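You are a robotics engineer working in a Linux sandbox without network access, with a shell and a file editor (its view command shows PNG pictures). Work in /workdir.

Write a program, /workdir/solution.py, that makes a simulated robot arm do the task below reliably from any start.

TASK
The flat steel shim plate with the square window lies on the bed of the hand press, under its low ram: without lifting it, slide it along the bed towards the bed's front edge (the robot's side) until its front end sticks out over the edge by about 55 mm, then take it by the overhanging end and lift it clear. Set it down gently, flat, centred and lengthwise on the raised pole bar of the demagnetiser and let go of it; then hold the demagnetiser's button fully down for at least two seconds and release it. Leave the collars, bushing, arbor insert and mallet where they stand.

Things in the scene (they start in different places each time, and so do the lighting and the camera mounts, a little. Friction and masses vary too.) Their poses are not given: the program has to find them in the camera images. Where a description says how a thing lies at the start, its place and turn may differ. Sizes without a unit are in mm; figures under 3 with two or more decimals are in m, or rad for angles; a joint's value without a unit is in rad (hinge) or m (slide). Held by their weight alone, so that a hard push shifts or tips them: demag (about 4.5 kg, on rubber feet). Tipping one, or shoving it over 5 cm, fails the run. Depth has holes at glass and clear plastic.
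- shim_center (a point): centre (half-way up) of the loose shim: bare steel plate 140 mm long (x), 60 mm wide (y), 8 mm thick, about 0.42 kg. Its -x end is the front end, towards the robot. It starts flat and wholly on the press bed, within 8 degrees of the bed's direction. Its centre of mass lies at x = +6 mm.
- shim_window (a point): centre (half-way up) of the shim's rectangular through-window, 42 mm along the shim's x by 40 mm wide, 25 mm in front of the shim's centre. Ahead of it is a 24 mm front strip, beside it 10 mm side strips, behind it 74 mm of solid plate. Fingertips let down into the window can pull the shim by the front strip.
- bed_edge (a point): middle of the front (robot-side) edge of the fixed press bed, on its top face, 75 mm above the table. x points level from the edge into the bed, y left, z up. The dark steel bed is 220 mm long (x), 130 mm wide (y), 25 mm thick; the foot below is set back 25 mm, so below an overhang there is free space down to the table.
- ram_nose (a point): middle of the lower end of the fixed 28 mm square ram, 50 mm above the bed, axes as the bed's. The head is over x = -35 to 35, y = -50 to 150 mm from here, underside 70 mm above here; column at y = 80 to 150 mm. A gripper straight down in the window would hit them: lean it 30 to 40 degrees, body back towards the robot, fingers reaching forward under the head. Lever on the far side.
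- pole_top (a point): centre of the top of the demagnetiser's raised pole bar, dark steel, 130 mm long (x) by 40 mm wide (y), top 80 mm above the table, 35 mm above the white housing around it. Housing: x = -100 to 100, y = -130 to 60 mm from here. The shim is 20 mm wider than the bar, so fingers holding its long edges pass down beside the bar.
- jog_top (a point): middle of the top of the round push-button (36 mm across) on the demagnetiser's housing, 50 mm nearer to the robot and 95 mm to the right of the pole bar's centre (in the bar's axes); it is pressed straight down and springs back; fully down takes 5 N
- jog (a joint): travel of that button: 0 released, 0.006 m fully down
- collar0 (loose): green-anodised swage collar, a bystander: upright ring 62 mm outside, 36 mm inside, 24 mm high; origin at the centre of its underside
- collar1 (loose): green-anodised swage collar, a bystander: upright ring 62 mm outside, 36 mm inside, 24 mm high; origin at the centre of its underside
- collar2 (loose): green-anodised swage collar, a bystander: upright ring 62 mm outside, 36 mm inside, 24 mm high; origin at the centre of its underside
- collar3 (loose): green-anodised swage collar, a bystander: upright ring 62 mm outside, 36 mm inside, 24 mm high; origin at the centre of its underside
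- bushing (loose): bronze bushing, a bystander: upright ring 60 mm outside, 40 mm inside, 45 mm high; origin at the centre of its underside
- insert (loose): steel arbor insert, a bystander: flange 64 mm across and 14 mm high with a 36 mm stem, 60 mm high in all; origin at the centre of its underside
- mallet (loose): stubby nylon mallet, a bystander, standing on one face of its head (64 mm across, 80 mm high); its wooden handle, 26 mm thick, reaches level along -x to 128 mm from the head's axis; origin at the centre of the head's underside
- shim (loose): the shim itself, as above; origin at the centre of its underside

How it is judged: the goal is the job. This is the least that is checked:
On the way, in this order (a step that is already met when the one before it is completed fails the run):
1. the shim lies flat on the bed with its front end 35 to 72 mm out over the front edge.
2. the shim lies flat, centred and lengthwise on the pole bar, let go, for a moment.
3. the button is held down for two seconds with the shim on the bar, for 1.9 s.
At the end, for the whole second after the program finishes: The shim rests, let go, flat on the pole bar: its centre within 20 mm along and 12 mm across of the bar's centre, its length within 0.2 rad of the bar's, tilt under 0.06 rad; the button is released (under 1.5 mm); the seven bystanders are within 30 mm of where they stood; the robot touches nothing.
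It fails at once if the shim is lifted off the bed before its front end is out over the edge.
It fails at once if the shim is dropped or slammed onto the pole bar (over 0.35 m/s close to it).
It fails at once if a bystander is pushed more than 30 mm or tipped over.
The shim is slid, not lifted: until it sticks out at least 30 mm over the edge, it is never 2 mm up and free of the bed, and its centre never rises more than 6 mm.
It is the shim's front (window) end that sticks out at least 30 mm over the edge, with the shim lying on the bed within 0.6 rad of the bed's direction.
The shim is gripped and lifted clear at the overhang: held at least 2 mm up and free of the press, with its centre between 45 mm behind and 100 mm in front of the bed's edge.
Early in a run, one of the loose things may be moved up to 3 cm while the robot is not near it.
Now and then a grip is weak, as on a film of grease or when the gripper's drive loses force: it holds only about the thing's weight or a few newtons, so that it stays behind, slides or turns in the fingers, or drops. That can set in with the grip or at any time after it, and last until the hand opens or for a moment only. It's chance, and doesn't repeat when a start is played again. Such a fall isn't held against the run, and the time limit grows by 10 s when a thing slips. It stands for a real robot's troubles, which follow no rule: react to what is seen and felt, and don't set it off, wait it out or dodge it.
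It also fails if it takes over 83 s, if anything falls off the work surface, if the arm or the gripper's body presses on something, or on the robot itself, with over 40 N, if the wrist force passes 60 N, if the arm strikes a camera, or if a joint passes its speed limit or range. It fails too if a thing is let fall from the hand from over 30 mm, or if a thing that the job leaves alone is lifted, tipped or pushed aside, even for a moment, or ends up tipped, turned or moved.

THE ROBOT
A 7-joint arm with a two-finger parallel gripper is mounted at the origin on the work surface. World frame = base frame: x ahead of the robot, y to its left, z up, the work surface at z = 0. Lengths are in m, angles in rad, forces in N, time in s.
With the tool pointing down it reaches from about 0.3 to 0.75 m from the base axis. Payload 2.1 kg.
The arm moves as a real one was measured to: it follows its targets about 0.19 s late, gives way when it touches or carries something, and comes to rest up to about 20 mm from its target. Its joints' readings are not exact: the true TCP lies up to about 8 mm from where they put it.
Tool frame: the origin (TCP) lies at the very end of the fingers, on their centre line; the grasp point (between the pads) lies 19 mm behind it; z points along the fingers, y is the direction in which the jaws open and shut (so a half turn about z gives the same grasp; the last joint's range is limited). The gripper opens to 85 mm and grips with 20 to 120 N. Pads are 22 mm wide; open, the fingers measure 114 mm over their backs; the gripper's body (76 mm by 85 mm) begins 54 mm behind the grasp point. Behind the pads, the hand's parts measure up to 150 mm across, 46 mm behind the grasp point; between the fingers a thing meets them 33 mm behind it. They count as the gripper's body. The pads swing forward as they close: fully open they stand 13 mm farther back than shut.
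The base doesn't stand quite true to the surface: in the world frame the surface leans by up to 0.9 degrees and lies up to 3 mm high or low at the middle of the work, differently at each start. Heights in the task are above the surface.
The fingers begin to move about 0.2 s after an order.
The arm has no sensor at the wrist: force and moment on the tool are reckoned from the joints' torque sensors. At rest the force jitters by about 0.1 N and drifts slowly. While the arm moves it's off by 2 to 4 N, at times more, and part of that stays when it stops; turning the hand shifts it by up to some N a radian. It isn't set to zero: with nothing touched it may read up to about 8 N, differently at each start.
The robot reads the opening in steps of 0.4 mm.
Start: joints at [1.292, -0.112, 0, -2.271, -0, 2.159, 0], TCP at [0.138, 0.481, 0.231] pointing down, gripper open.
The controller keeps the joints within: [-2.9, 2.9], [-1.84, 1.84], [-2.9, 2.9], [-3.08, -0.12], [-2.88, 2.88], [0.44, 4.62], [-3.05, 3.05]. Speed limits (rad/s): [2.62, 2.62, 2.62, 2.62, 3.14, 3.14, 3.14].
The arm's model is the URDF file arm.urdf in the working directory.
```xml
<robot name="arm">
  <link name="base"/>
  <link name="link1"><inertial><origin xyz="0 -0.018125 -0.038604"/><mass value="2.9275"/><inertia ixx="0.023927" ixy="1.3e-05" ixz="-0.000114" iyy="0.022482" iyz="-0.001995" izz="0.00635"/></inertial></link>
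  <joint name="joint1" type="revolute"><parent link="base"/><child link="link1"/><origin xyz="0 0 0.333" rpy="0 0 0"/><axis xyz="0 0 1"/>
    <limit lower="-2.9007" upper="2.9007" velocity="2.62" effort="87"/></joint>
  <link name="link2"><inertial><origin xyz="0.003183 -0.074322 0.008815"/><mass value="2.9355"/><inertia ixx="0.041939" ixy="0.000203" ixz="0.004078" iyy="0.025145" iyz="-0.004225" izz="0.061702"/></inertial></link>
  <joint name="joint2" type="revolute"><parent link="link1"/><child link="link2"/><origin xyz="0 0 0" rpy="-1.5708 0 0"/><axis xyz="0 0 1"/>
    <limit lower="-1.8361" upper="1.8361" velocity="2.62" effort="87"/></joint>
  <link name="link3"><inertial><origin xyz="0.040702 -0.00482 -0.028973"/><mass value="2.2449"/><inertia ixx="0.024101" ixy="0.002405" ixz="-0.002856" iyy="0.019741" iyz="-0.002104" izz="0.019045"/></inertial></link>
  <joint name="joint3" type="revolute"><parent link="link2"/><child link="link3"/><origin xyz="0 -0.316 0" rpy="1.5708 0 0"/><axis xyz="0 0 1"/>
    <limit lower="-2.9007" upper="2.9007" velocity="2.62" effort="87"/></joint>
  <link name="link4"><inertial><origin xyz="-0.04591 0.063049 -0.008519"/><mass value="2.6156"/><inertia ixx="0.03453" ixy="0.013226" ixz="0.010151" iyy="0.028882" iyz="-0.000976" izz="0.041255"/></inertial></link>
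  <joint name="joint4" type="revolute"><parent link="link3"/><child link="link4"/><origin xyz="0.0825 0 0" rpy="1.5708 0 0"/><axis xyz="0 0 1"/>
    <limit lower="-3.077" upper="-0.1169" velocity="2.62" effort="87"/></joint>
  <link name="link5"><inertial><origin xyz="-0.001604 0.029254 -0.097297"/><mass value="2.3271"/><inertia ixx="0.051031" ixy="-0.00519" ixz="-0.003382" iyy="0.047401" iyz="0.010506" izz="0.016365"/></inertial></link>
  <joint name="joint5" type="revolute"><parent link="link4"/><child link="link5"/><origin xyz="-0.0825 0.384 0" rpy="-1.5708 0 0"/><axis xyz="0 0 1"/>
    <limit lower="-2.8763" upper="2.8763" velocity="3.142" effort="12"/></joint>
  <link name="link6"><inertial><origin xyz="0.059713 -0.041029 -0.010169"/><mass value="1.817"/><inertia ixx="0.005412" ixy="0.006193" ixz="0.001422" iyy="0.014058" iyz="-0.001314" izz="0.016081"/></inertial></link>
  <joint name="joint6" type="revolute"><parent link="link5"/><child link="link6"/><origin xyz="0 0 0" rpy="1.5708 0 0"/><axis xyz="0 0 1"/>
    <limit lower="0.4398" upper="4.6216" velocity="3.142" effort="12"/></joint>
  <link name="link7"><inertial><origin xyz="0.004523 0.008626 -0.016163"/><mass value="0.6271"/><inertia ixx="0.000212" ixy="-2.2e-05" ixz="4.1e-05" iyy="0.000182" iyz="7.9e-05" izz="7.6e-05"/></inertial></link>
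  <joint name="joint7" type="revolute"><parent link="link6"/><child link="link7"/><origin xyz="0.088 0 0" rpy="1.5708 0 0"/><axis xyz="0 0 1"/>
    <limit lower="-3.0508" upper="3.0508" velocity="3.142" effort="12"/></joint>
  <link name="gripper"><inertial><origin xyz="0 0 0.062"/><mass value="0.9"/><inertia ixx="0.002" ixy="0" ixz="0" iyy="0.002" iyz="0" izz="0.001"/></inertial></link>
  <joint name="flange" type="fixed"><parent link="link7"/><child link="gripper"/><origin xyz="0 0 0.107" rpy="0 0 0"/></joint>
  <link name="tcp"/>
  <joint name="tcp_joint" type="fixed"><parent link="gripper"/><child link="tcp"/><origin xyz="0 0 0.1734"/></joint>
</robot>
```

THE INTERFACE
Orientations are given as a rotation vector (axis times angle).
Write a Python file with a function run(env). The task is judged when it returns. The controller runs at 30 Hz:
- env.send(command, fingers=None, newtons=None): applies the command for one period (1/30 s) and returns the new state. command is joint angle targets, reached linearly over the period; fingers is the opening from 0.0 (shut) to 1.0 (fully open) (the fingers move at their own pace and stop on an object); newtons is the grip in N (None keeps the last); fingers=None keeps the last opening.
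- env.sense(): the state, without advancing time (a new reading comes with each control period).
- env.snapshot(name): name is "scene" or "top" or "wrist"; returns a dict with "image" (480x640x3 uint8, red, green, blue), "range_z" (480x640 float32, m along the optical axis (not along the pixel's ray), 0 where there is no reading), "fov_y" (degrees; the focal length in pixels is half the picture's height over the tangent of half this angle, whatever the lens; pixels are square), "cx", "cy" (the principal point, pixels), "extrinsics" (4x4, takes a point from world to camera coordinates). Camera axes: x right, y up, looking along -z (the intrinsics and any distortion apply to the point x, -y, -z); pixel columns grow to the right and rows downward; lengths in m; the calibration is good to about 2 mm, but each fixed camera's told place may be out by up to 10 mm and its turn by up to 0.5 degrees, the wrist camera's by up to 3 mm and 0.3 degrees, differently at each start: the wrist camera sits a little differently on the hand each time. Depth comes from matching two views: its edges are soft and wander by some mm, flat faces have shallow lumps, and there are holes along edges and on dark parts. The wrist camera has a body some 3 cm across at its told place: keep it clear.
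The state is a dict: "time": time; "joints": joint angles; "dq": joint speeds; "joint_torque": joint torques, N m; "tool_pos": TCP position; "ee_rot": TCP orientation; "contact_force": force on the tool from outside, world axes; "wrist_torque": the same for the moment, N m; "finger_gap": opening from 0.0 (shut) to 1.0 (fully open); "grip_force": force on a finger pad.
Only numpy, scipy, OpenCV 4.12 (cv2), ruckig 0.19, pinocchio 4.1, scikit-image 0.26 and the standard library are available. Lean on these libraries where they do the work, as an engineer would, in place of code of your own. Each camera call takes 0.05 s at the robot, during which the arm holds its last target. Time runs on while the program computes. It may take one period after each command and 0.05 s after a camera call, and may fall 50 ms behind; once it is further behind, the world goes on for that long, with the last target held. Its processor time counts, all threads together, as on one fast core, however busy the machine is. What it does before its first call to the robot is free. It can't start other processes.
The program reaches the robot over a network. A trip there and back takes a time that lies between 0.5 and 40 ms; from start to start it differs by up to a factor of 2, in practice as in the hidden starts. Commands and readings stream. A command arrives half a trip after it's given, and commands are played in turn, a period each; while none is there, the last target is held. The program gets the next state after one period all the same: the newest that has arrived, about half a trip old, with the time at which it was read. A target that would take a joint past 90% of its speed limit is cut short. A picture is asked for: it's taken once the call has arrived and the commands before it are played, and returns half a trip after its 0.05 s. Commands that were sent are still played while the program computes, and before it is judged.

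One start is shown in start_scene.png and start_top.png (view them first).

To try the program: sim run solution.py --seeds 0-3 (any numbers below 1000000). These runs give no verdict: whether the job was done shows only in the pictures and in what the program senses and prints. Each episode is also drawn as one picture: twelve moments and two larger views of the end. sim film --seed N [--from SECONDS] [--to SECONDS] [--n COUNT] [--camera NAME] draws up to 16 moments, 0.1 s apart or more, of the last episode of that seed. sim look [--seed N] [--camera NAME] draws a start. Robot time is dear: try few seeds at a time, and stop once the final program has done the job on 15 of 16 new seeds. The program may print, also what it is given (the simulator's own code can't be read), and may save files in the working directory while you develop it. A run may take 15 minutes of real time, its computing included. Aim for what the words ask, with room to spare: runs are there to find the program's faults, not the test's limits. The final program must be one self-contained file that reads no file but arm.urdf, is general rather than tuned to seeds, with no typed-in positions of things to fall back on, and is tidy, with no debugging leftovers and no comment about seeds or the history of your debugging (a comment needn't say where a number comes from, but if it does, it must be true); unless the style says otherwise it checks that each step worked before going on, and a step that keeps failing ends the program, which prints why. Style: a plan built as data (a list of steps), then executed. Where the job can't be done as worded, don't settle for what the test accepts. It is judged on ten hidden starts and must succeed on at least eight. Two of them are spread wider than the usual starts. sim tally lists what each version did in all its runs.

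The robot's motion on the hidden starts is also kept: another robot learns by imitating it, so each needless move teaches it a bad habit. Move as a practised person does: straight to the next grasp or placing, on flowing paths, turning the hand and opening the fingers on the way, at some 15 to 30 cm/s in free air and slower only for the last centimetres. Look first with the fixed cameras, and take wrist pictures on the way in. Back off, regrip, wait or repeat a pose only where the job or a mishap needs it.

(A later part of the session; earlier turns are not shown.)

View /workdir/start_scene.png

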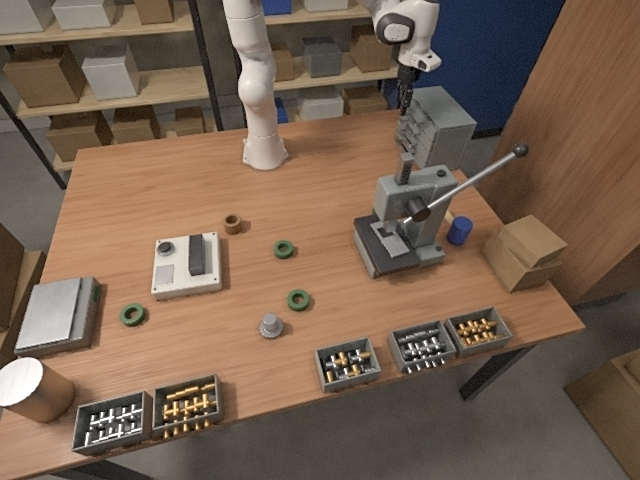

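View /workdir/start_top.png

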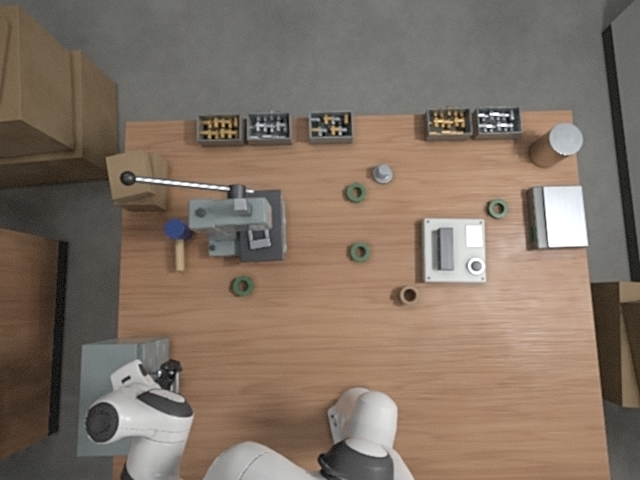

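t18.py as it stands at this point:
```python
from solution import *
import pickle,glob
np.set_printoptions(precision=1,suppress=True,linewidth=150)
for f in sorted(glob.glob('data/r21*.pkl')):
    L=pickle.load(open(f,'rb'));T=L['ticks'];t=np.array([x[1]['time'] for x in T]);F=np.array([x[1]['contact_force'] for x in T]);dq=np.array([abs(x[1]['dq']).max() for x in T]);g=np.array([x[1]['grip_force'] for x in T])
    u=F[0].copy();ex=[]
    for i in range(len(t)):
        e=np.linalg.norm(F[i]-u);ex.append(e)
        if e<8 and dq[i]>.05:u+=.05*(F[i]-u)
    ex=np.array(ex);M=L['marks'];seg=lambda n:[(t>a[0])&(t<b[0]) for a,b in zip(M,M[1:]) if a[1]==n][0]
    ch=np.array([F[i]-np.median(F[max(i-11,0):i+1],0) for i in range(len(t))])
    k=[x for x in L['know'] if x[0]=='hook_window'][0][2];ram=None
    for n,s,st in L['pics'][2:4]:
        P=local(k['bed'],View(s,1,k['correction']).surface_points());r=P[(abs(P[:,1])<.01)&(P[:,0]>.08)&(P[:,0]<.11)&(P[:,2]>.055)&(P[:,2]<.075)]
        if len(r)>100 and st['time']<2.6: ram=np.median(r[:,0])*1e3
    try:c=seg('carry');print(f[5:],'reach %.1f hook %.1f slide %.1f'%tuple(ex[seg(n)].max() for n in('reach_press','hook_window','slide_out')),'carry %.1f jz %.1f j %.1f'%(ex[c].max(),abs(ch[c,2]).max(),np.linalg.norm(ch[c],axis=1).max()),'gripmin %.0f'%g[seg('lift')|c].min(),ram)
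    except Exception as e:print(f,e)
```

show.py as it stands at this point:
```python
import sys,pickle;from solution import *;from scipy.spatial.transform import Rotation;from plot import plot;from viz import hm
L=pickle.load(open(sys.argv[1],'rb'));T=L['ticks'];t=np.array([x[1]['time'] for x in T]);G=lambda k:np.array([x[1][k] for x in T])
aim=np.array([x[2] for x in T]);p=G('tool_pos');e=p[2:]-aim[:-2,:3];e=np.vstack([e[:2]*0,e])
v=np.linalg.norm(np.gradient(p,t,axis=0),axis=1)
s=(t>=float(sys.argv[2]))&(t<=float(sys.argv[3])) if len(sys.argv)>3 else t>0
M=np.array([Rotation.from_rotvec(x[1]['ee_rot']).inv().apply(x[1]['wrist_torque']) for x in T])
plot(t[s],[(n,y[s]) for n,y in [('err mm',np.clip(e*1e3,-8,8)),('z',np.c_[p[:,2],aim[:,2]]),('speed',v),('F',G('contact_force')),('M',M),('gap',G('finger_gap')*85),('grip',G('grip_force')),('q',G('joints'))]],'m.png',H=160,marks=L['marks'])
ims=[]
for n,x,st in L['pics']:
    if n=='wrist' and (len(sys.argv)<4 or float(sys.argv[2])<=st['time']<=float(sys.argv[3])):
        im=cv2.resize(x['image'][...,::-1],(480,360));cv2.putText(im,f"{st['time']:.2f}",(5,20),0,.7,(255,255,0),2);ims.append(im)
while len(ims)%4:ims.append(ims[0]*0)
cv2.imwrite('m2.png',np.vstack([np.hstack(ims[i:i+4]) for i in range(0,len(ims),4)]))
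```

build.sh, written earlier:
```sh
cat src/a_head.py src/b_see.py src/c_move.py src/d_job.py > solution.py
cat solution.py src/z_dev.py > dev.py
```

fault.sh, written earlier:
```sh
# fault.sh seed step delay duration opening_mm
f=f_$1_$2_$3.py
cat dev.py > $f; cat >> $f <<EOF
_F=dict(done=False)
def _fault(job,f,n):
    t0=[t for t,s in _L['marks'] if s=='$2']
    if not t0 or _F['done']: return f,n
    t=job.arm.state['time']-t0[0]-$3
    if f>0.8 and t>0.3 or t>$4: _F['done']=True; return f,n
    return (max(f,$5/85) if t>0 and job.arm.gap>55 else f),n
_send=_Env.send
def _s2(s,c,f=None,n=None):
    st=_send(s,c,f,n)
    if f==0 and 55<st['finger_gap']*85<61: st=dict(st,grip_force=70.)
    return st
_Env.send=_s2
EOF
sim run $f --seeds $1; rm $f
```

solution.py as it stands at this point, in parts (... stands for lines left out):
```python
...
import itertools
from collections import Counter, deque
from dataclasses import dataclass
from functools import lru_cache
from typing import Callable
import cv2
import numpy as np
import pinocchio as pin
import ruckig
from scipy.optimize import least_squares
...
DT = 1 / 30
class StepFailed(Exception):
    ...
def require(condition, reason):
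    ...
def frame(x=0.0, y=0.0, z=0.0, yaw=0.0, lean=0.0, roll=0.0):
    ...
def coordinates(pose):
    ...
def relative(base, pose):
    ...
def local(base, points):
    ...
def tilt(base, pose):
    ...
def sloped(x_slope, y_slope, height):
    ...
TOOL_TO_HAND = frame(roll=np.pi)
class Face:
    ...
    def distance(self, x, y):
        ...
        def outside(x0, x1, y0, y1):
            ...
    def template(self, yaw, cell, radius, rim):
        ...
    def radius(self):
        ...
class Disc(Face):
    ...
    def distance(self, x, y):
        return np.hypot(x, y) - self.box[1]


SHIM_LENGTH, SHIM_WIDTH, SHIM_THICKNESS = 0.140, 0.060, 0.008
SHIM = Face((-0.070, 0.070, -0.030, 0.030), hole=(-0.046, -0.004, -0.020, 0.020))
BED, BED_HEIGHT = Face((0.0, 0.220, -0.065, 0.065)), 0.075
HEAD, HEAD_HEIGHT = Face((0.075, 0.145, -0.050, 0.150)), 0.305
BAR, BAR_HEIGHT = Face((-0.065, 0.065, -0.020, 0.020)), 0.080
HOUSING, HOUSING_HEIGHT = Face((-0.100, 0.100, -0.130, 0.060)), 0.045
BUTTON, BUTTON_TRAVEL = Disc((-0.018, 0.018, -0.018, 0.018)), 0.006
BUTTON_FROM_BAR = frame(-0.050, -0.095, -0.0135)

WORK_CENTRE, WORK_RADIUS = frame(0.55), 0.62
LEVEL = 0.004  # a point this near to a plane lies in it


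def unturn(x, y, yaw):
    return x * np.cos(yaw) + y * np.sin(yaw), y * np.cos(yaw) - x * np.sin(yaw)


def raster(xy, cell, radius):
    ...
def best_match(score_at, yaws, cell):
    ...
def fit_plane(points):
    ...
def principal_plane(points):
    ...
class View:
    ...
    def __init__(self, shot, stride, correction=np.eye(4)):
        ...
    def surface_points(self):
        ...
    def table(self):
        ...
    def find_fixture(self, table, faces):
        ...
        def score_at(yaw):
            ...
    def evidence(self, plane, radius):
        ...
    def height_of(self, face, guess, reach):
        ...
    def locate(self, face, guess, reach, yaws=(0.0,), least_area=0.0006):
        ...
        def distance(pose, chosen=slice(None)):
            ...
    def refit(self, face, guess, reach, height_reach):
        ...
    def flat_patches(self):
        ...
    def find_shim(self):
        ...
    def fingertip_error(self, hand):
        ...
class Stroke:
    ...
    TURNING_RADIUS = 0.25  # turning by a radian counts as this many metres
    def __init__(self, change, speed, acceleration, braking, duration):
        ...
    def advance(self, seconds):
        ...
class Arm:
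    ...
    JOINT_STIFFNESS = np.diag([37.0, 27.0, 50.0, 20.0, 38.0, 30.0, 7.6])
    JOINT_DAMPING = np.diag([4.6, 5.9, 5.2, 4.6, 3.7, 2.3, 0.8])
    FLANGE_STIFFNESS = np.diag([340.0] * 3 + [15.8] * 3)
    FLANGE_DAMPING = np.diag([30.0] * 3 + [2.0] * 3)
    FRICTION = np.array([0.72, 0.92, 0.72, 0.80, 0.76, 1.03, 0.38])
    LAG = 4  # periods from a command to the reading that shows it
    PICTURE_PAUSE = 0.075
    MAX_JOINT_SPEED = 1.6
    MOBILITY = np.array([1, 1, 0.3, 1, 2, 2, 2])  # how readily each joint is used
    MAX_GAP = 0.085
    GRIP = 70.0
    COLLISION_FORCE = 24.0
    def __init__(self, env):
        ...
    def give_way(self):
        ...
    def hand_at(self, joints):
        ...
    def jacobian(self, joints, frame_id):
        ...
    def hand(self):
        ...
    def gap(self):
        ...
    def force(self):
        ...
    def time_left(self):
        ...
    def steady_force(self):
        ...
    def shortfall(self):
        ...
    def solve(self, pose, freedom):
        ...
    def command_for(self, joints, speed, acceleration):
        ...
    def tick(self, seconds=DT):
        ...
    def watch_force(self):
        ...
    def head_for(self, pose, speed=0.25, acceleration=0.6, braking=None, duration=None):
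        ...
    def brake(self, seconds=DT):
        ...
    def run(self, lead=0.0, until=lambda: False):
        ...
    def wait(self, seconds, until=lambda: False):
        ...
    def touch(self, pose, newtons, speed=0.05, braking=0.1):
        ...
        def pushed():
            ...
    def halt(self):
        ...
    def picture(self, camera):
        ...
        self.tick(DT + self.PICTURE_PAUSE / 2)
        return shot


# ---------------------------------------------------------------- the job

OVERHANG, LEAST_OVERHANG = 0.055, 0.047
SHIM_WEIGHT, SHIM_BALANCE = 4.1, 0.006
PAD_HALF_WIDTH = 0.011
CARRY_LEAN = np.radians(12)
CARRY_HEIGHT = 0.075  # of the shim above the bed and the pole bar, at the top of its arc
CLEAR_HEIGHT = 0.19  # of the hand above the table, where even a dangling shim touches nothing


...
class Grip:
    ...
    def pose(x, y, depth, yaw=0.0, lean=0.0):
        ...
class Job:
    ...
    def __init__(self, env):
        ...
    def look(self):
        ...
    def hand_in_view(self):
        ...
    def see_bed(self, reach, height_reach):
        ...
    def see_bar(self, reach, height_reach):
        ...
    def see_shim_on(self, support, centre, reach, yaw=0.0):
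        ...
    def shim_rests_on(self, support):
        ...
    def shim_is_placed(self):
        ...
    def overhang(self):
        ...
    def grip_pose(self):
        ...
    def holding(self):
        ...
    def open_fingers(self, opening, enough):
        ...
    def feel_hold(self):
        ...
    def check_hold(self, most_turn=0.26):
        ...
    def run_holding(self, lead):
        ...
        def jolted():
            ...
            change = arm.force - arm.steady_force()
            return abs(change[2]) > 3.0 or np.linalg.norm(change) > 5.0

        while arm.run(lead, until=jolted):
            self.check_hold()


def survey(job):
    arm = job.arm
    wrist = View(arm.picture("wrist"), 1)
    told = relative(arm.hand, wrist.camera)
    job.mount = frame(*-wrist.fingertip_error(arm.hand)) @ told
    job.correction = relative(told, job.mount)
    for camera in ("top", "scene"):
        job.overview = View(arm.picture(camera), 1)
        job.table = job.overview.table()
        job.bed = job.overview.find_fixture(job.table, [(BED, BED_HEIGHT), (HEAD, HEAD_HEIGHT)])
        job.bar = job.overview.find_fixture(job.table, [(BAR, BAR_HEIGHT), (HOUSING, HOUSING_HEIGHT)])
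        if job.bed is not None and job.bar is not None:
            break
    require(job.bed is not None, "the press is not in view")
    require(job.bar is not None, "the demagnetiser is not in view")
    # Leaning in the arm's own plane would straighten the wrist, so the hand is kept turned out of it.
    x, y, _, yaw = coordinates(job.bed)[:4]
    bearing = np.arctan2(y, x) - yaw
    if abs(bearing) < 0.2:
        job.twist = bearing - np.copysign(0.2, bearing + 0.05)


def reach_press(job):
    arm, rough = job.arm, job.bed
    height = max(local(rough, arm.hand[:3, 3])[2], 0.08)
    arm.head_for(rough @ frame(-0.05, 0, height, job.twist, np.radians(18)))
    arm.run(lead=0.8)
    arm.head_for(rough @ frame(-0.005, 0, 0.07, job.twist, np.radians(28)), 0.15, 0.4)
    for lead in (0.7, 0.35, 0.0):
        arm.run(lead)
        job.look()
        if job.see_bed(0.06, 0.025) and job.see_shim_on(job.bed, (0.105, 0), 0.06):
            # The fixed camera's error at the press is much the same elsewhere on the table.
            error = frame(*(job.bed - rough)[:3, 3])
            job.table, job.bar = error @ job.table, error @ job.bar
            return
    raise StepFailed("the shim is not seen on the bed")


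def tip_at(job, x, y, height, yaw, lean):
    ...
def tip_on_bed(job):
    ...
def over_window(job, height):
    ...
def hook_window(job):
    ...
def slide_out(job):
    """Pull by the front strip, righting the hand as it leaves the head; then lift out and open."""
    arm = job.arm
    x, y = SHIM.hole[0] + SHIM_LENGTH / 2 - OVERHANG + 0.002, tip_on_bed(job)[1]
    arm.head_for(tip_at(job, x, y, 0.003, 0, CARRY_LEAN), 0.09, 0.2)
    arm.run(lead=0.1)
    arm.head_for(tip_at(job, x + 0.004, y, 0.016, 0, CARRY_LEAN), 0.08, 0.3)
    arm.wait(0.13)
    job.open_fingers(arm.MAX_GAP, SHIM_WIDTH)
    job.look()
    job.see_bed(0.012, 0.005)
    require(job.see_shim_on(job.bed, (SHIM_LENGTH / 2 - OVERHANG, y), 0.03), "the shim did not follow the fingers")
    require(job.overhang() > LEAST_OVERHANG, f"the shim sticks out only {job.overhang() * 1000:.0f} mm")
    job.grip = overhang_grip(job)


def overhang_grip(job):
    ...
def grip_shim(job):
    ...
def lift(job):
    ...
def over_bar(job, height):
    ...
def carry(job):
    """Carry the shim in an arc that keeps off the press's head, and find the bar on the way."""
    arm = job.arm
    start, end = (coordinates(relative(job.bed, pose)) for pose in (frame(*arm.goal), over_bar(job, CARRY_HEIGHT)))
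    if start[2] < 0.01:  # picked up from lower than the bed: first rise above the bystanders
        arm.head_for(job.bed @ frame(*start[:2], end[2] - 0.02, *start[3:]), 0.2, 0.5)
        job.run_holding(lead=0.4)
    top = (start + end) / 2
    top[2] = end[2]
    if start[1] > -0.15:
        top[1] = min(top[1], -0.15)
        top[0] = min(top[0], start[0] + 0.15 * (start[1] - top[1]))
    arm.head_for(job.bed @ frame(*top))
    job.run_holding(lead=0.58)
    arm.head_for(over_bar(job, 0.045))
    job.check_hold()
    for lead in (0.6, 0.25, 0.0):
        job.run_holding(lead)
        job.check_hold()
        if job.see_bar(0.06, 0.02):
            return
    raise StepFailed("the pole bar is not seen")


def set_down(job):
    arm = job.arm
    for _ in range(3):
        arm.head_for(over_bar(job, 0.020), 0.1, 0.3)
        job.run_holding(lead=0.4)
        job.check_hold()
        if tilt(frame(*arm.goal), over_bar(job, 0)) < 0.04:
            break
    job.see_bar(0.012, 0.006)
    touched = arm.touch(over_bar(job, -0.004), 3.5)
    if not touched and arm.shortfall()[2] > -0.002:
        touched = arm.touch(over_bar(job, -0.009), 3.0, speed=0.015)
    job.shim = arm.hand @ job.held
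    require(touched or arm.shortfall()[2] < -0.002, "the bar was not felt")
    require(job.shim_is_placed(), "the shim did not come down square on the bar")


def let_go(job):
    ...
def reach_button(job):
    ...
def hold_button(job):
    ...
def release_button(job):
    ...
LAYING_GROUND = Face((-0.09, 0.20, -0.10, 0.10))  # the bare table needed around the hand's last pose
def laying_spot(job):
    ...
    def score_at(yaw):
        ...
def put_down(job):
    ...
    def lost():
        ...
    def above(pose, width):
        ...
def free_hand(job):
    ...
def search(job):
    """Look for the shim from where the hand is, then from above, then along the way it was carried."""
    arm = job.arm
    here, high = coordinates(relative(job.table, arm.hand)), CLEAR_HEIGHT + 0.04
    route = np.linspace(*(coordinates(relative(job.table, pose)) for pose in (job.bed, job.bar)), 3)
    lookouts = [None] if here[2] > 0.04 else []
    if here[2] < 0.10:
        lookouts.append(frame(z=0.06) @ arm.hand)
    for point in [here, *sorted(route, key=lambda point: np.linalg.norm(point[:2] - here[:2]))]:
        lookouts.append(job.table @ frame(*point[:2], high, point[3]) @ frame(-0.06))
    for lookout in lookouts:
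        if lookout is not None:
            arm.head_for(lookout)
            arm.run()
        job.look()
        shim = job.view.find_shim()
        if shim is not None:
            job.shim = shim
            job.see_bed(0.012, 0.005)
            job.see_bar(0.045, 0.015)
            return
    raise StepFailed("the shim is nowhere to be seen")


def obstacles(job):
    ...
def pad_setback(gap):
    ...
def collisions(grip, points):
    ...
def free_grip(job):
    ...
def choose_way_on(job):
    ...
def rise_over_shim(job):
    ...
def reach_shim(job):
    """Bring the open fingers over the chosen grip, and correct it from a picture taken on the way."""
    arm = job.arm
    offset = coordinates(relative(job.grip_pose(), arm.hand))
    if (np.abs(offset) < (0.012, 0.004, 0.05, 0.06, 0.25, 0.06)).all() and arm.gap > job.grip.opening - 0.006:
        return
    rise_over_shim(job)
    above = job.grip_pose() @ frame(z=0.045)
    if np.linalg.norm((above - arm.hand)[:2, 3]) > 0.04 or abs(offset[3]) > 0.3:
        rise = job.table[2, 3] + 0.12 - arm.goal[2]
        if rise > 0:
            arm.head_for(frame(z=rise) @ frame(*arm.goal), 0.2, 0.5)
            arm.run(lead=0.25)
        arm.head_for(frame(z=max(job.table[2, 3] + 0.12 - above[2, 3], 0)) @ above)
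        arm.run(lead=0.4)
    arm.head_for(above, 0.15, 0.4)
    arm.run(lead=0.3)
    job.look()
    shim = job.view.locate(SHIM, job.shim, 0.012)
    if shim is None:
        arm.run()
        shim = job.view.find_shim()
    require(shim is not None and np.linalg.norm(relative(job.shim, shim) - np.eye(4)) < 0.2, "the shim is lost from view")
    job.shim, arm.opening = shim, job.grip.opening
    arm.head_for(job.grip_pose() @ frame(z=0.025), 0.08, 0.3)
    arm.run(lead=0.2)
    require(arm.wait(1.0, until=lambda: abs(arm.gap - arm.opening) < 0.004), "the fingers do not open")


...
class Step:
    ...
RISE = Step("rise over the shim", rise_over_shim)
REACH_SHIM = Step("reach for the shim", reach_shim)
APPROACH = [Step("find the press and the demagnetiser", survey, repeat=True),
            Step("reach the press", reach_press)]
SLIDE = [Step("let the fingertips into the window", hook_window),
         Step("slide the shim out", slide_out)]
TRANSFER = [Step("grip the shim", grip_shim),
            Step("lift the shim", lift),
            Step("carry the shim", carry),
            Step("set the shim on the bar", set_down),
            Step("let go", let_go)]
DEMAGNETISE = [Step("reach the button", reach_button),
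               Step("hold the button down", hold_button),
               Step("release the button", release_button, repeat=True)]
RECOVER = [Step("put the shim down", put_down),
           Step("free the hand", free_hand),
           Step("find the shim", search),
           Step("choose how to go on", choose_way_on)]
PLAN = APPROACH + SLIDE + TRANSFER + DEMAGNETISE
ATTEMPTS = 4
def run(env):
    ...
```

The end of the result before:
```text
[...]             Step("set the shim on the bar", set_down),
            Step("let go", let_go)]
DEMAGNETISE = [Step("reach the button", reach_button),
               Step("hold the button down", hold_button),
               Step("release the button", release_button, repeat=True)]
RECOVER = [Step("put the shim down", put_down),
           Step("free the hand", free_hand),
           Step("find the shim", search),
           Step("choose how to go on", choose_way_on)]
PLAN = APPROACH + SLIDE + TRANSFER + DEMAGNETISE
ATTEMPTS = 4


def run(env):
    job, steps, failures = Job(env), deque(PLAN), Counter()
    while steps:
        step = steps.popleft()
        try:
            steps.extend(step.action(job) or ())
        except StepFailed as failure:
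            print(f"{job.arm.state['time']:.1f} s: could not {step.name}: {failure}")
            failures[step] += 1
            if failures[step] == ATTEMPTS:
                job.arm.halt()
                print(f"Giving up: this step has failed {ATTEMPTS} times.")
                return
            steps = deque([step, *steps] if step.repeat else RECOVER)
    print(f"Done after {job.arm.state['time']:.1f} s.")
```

```bash
cd /workdir; python - <<'E'
s=open('src/d_job.py').read()
a=s.index("    shim = job.view.locate(SHIM, job.shim, 0.012)\n");b=s.index("    job.shim, arm.opening = shim")
s=s[:a]+'''    for rise in (0.0, LEVEL, -LEVEL):
        shim = job.view.locate(SHIM, job.shim @ frame(z=rise), 0.015)
        if shim is not None:
            break
    require(shim is not None, "the shim is lost from view")
'''+s[b:]
s=s.replace("""            job.see_bed(0.012, 0.005)
            job.see_bar(0.045, 0.015)""","""            job.see_bed(0.045, 0.015)
            job.see_bar(0.045, 0.015)""")
s=s.replace("point[3]) @ frame(-0.06))","point[3]) @ frame(-0.075))")
s=s.replace("job.see_shim_on(job.bed, (0.105, 0), 0.06)","job.see_shim_on(job.bed, (BED.box[1] / 2, 0), 0.06)")
s=s.replace("SHIM_WEIGHT, SHIM_BALANCE = 4.1, 0.006","SHIM_WEIGHT = 4.1\nSHIM_BALANCE = 0.006  # its centre of mass, along its length")
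s=s.replace('''    if start[1] > -0.15:
''','''    if start[1] > -0.15:  # in front of the press: go sideways before going farther out
''')
s=s.replace('''def survey(job):
''','''def survey(job):
    """Set the wrist camera true by the fingertips, and find both fixtures with a fixed camera."""
''').replace('''def reach_press(job):
''','''def reach_press(job):
    """Head for the front of the press, and find the bed and the shim on the way."""
''').replace('''def set_down(job):
''','''def set_down(job):
    """Level the shim over the bar and lower it until the bar bears it."""
''')
s=s.replace('''    touched = arm.touch(over_bar(job, -0.004), 3.5)
''','''    # At long reach the arm is soft, and contact shows as a shortfall sooner than as a force.
    touched = arm.touch(over_bar(job, -0.004), 3.5)
''')
s=s.replace('''    if (np.abs(offset) < (0.012, 0.004, 0.05, 0.06, 0.25, 0.06)).all() and arm.gap > job.grip.opening - 0.006:
        return
''','''    lined_up = (np.abs(offset) < (0.012, 0.004, 0.05, 0.06, 0.25, 0.06)).all()
    if lined_up and arm.gap > job.grip.opening - 0.006:
        return
''')
open('src/d_job.py','w').write(s)
s=open('src/b_see.py').read()
s=s.replace("WORK_CENTRE, WORK_RADIUS = frame(0.55), 0.62\n","WORK_CENTRE, WORK_RADIUS = frame(0.55), 0.62  # the square of table that is searched\n")
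s=s.replace("HEAD_HEIGHT = Face((0.075, 0.145, -0.050, 0.150)), 0.305","HEAD_HEIGHT = Face((0.075, 0.145, -0.050, 0.150)), 0.305  # in the bed's frame")
s=s.replace("HOUSING_HEIGHT = Face((-0.100, 0.100, -0.130, 0.060)), 0.045","HOUSING_HEIGHT = Face((-0.100, 0.100, -0.130, 0.060)), 0.045  # in the bar's frame")
open('src/b_see.py','w').write(s)
E
sh build.sh; awk 'length>120{print FILENAME": "FNR}' solution.py
cat dev.py > fb.py; cat >> fb.py <<'E'
_ob=over_bar
def over_bar(job,h):
    first=sum(s=='carry' for t,s in _L['marks'])==1
    return (job.bar@frame(.01,.012,0,.2)@np.linalg.inv(job.bar) if first else np.eye(4))@_ob(job,h)
E
(sim run dev.py --seeds 6 >o1 & sim run fb.py --seeds 18 > o2 & sh fault.sh 19 carry 1.25 99 59.65 >o3 & wait); cat o1 o2 o3; python t18.py | tail -3; python show.py $(grep -o 'data/r.*pkl' o1)
```

View /workdir/m.png

```text
seed 6: ran (20.96 s, 0.22 s of it while the program computed)
  peaks (forces smoothed over 0.04 s; joint_speed as a share of its limit): {'wrist_N': 13.45, 'joint_speed': 0.56}
  printed:
      bed [433.7, 138.0, 78.2, -2.0, -0.5, 0.2] shim [128.1, 2.8, 8.0, -2.7] tip [94.8  4.4  1.5] twist 0.0
      overhang 56.2 [13.8, 4.0, 8.0, 0.0]
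      bar [475.6, -306.7, 83.2, 7.9, -0.5, -0.7] shim [0.2, -0.1, 8.0, 0.6]
      button [-50.6, -94.4, -13.1] tcp [-0.2, -0.5, -7.2]
    Done after 19.5 s.
    data/r22023_8283.pkl
seed 6 drawn, picture: /workdir/pics/film_35_6.png
1 run
seed 18: ran (28.5 s, 0.96 s of it while the program computed)
  peaks (forces smoothed over 0.04 s; joint_speed as a share of its limit): {'wrist_N': 13.37, 'joint_speed': 0.41}
  printed:
      bed [422.2, 305.7, 75.7, -6.9, 1.0, 0.6] shim [127.7, 1.3, 8.0, 1.1] tip [93.9  1.   2.3] twist 0.0
      overhang 54.0 [16.0, -0.7, 8.0, -0.2]
    13.1 s: could not set the shim on the bar: the shim did not come down square on the bar
      shim [509.9, -243.3, 88.9, 16.7, 0.4, -0.8] grip ([6.0, 0.0, -11.8, 0.0, 0.0, 0.0], 0.06)
      bar [501.6, -257.7, 81.0, 4.9, 1.0, -0.9] shim [0.6, -0.5, 8.0, 0.2]
      button [-50.7, -94.6, -13.1] tcp [-0.2, -0.5, -6.4]
    Done after 27.1 s.
    data/r22037_8286.pkl
seed 18 drawn, picture: /workdir/pics/film_36_18.png
1 run
seed 19: ran (29.17 s, 0.94 s of it while the program computed)
  peaks (forces smoothed over 0.04 s; joint_speed as a share of its limit): {'wrist_N': 15.33, 'joint_speed': 0.35}
  printed:
      bed [564.9, 251.8, 76.8, -7.8, 0.7, 0.7] shim [107.8, 4.9, 8.0, 0.7] tip [74.7  4.4  1.9] twist 0.0
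      overhang 55.4 [14.6, 4.7, 8.0, -0.4]
    11.1 s: could not carry the shim: the shim slipped in the fingers
      shim [427.3, -118.3, 4.2, 174.3, -0.5, 0.5] grip ([6.0, 0.0, -11.8, 180.0, 0.0, 0.0], 0.06)
      bar [547.2, -247.3, 78.1, -2.0, 0.6, -0.6] shim [-0.3, -0.9, 8.0, -179.7]
      button [-50.8, -94.7, -13.2] tcp [0.2, -0.3, -6.8]
    Done after 27.7 s.
    data/r22036_8281.pkl
seed 19 drawn, picture: /workdir/pics/film_34_19.png
1 run
r21829_2269.pkl reach 2.5 hook 2.4 slide 2.9 carry 2.7 jz 1.3 j 2.5 gripmin 76 None
r21829_2270.pkl reach 2.6 hook 2.4 slide 4.0 carry 2.9 jz 2.6 j 3.1 gripmin 77 100.56136121071818
r21846_2264.pkl reach 2.4 hook 3.0 slide 1.5 carry 3.4 jz 1.7 j 2.9 gripmin 76 99.0696862820918
```

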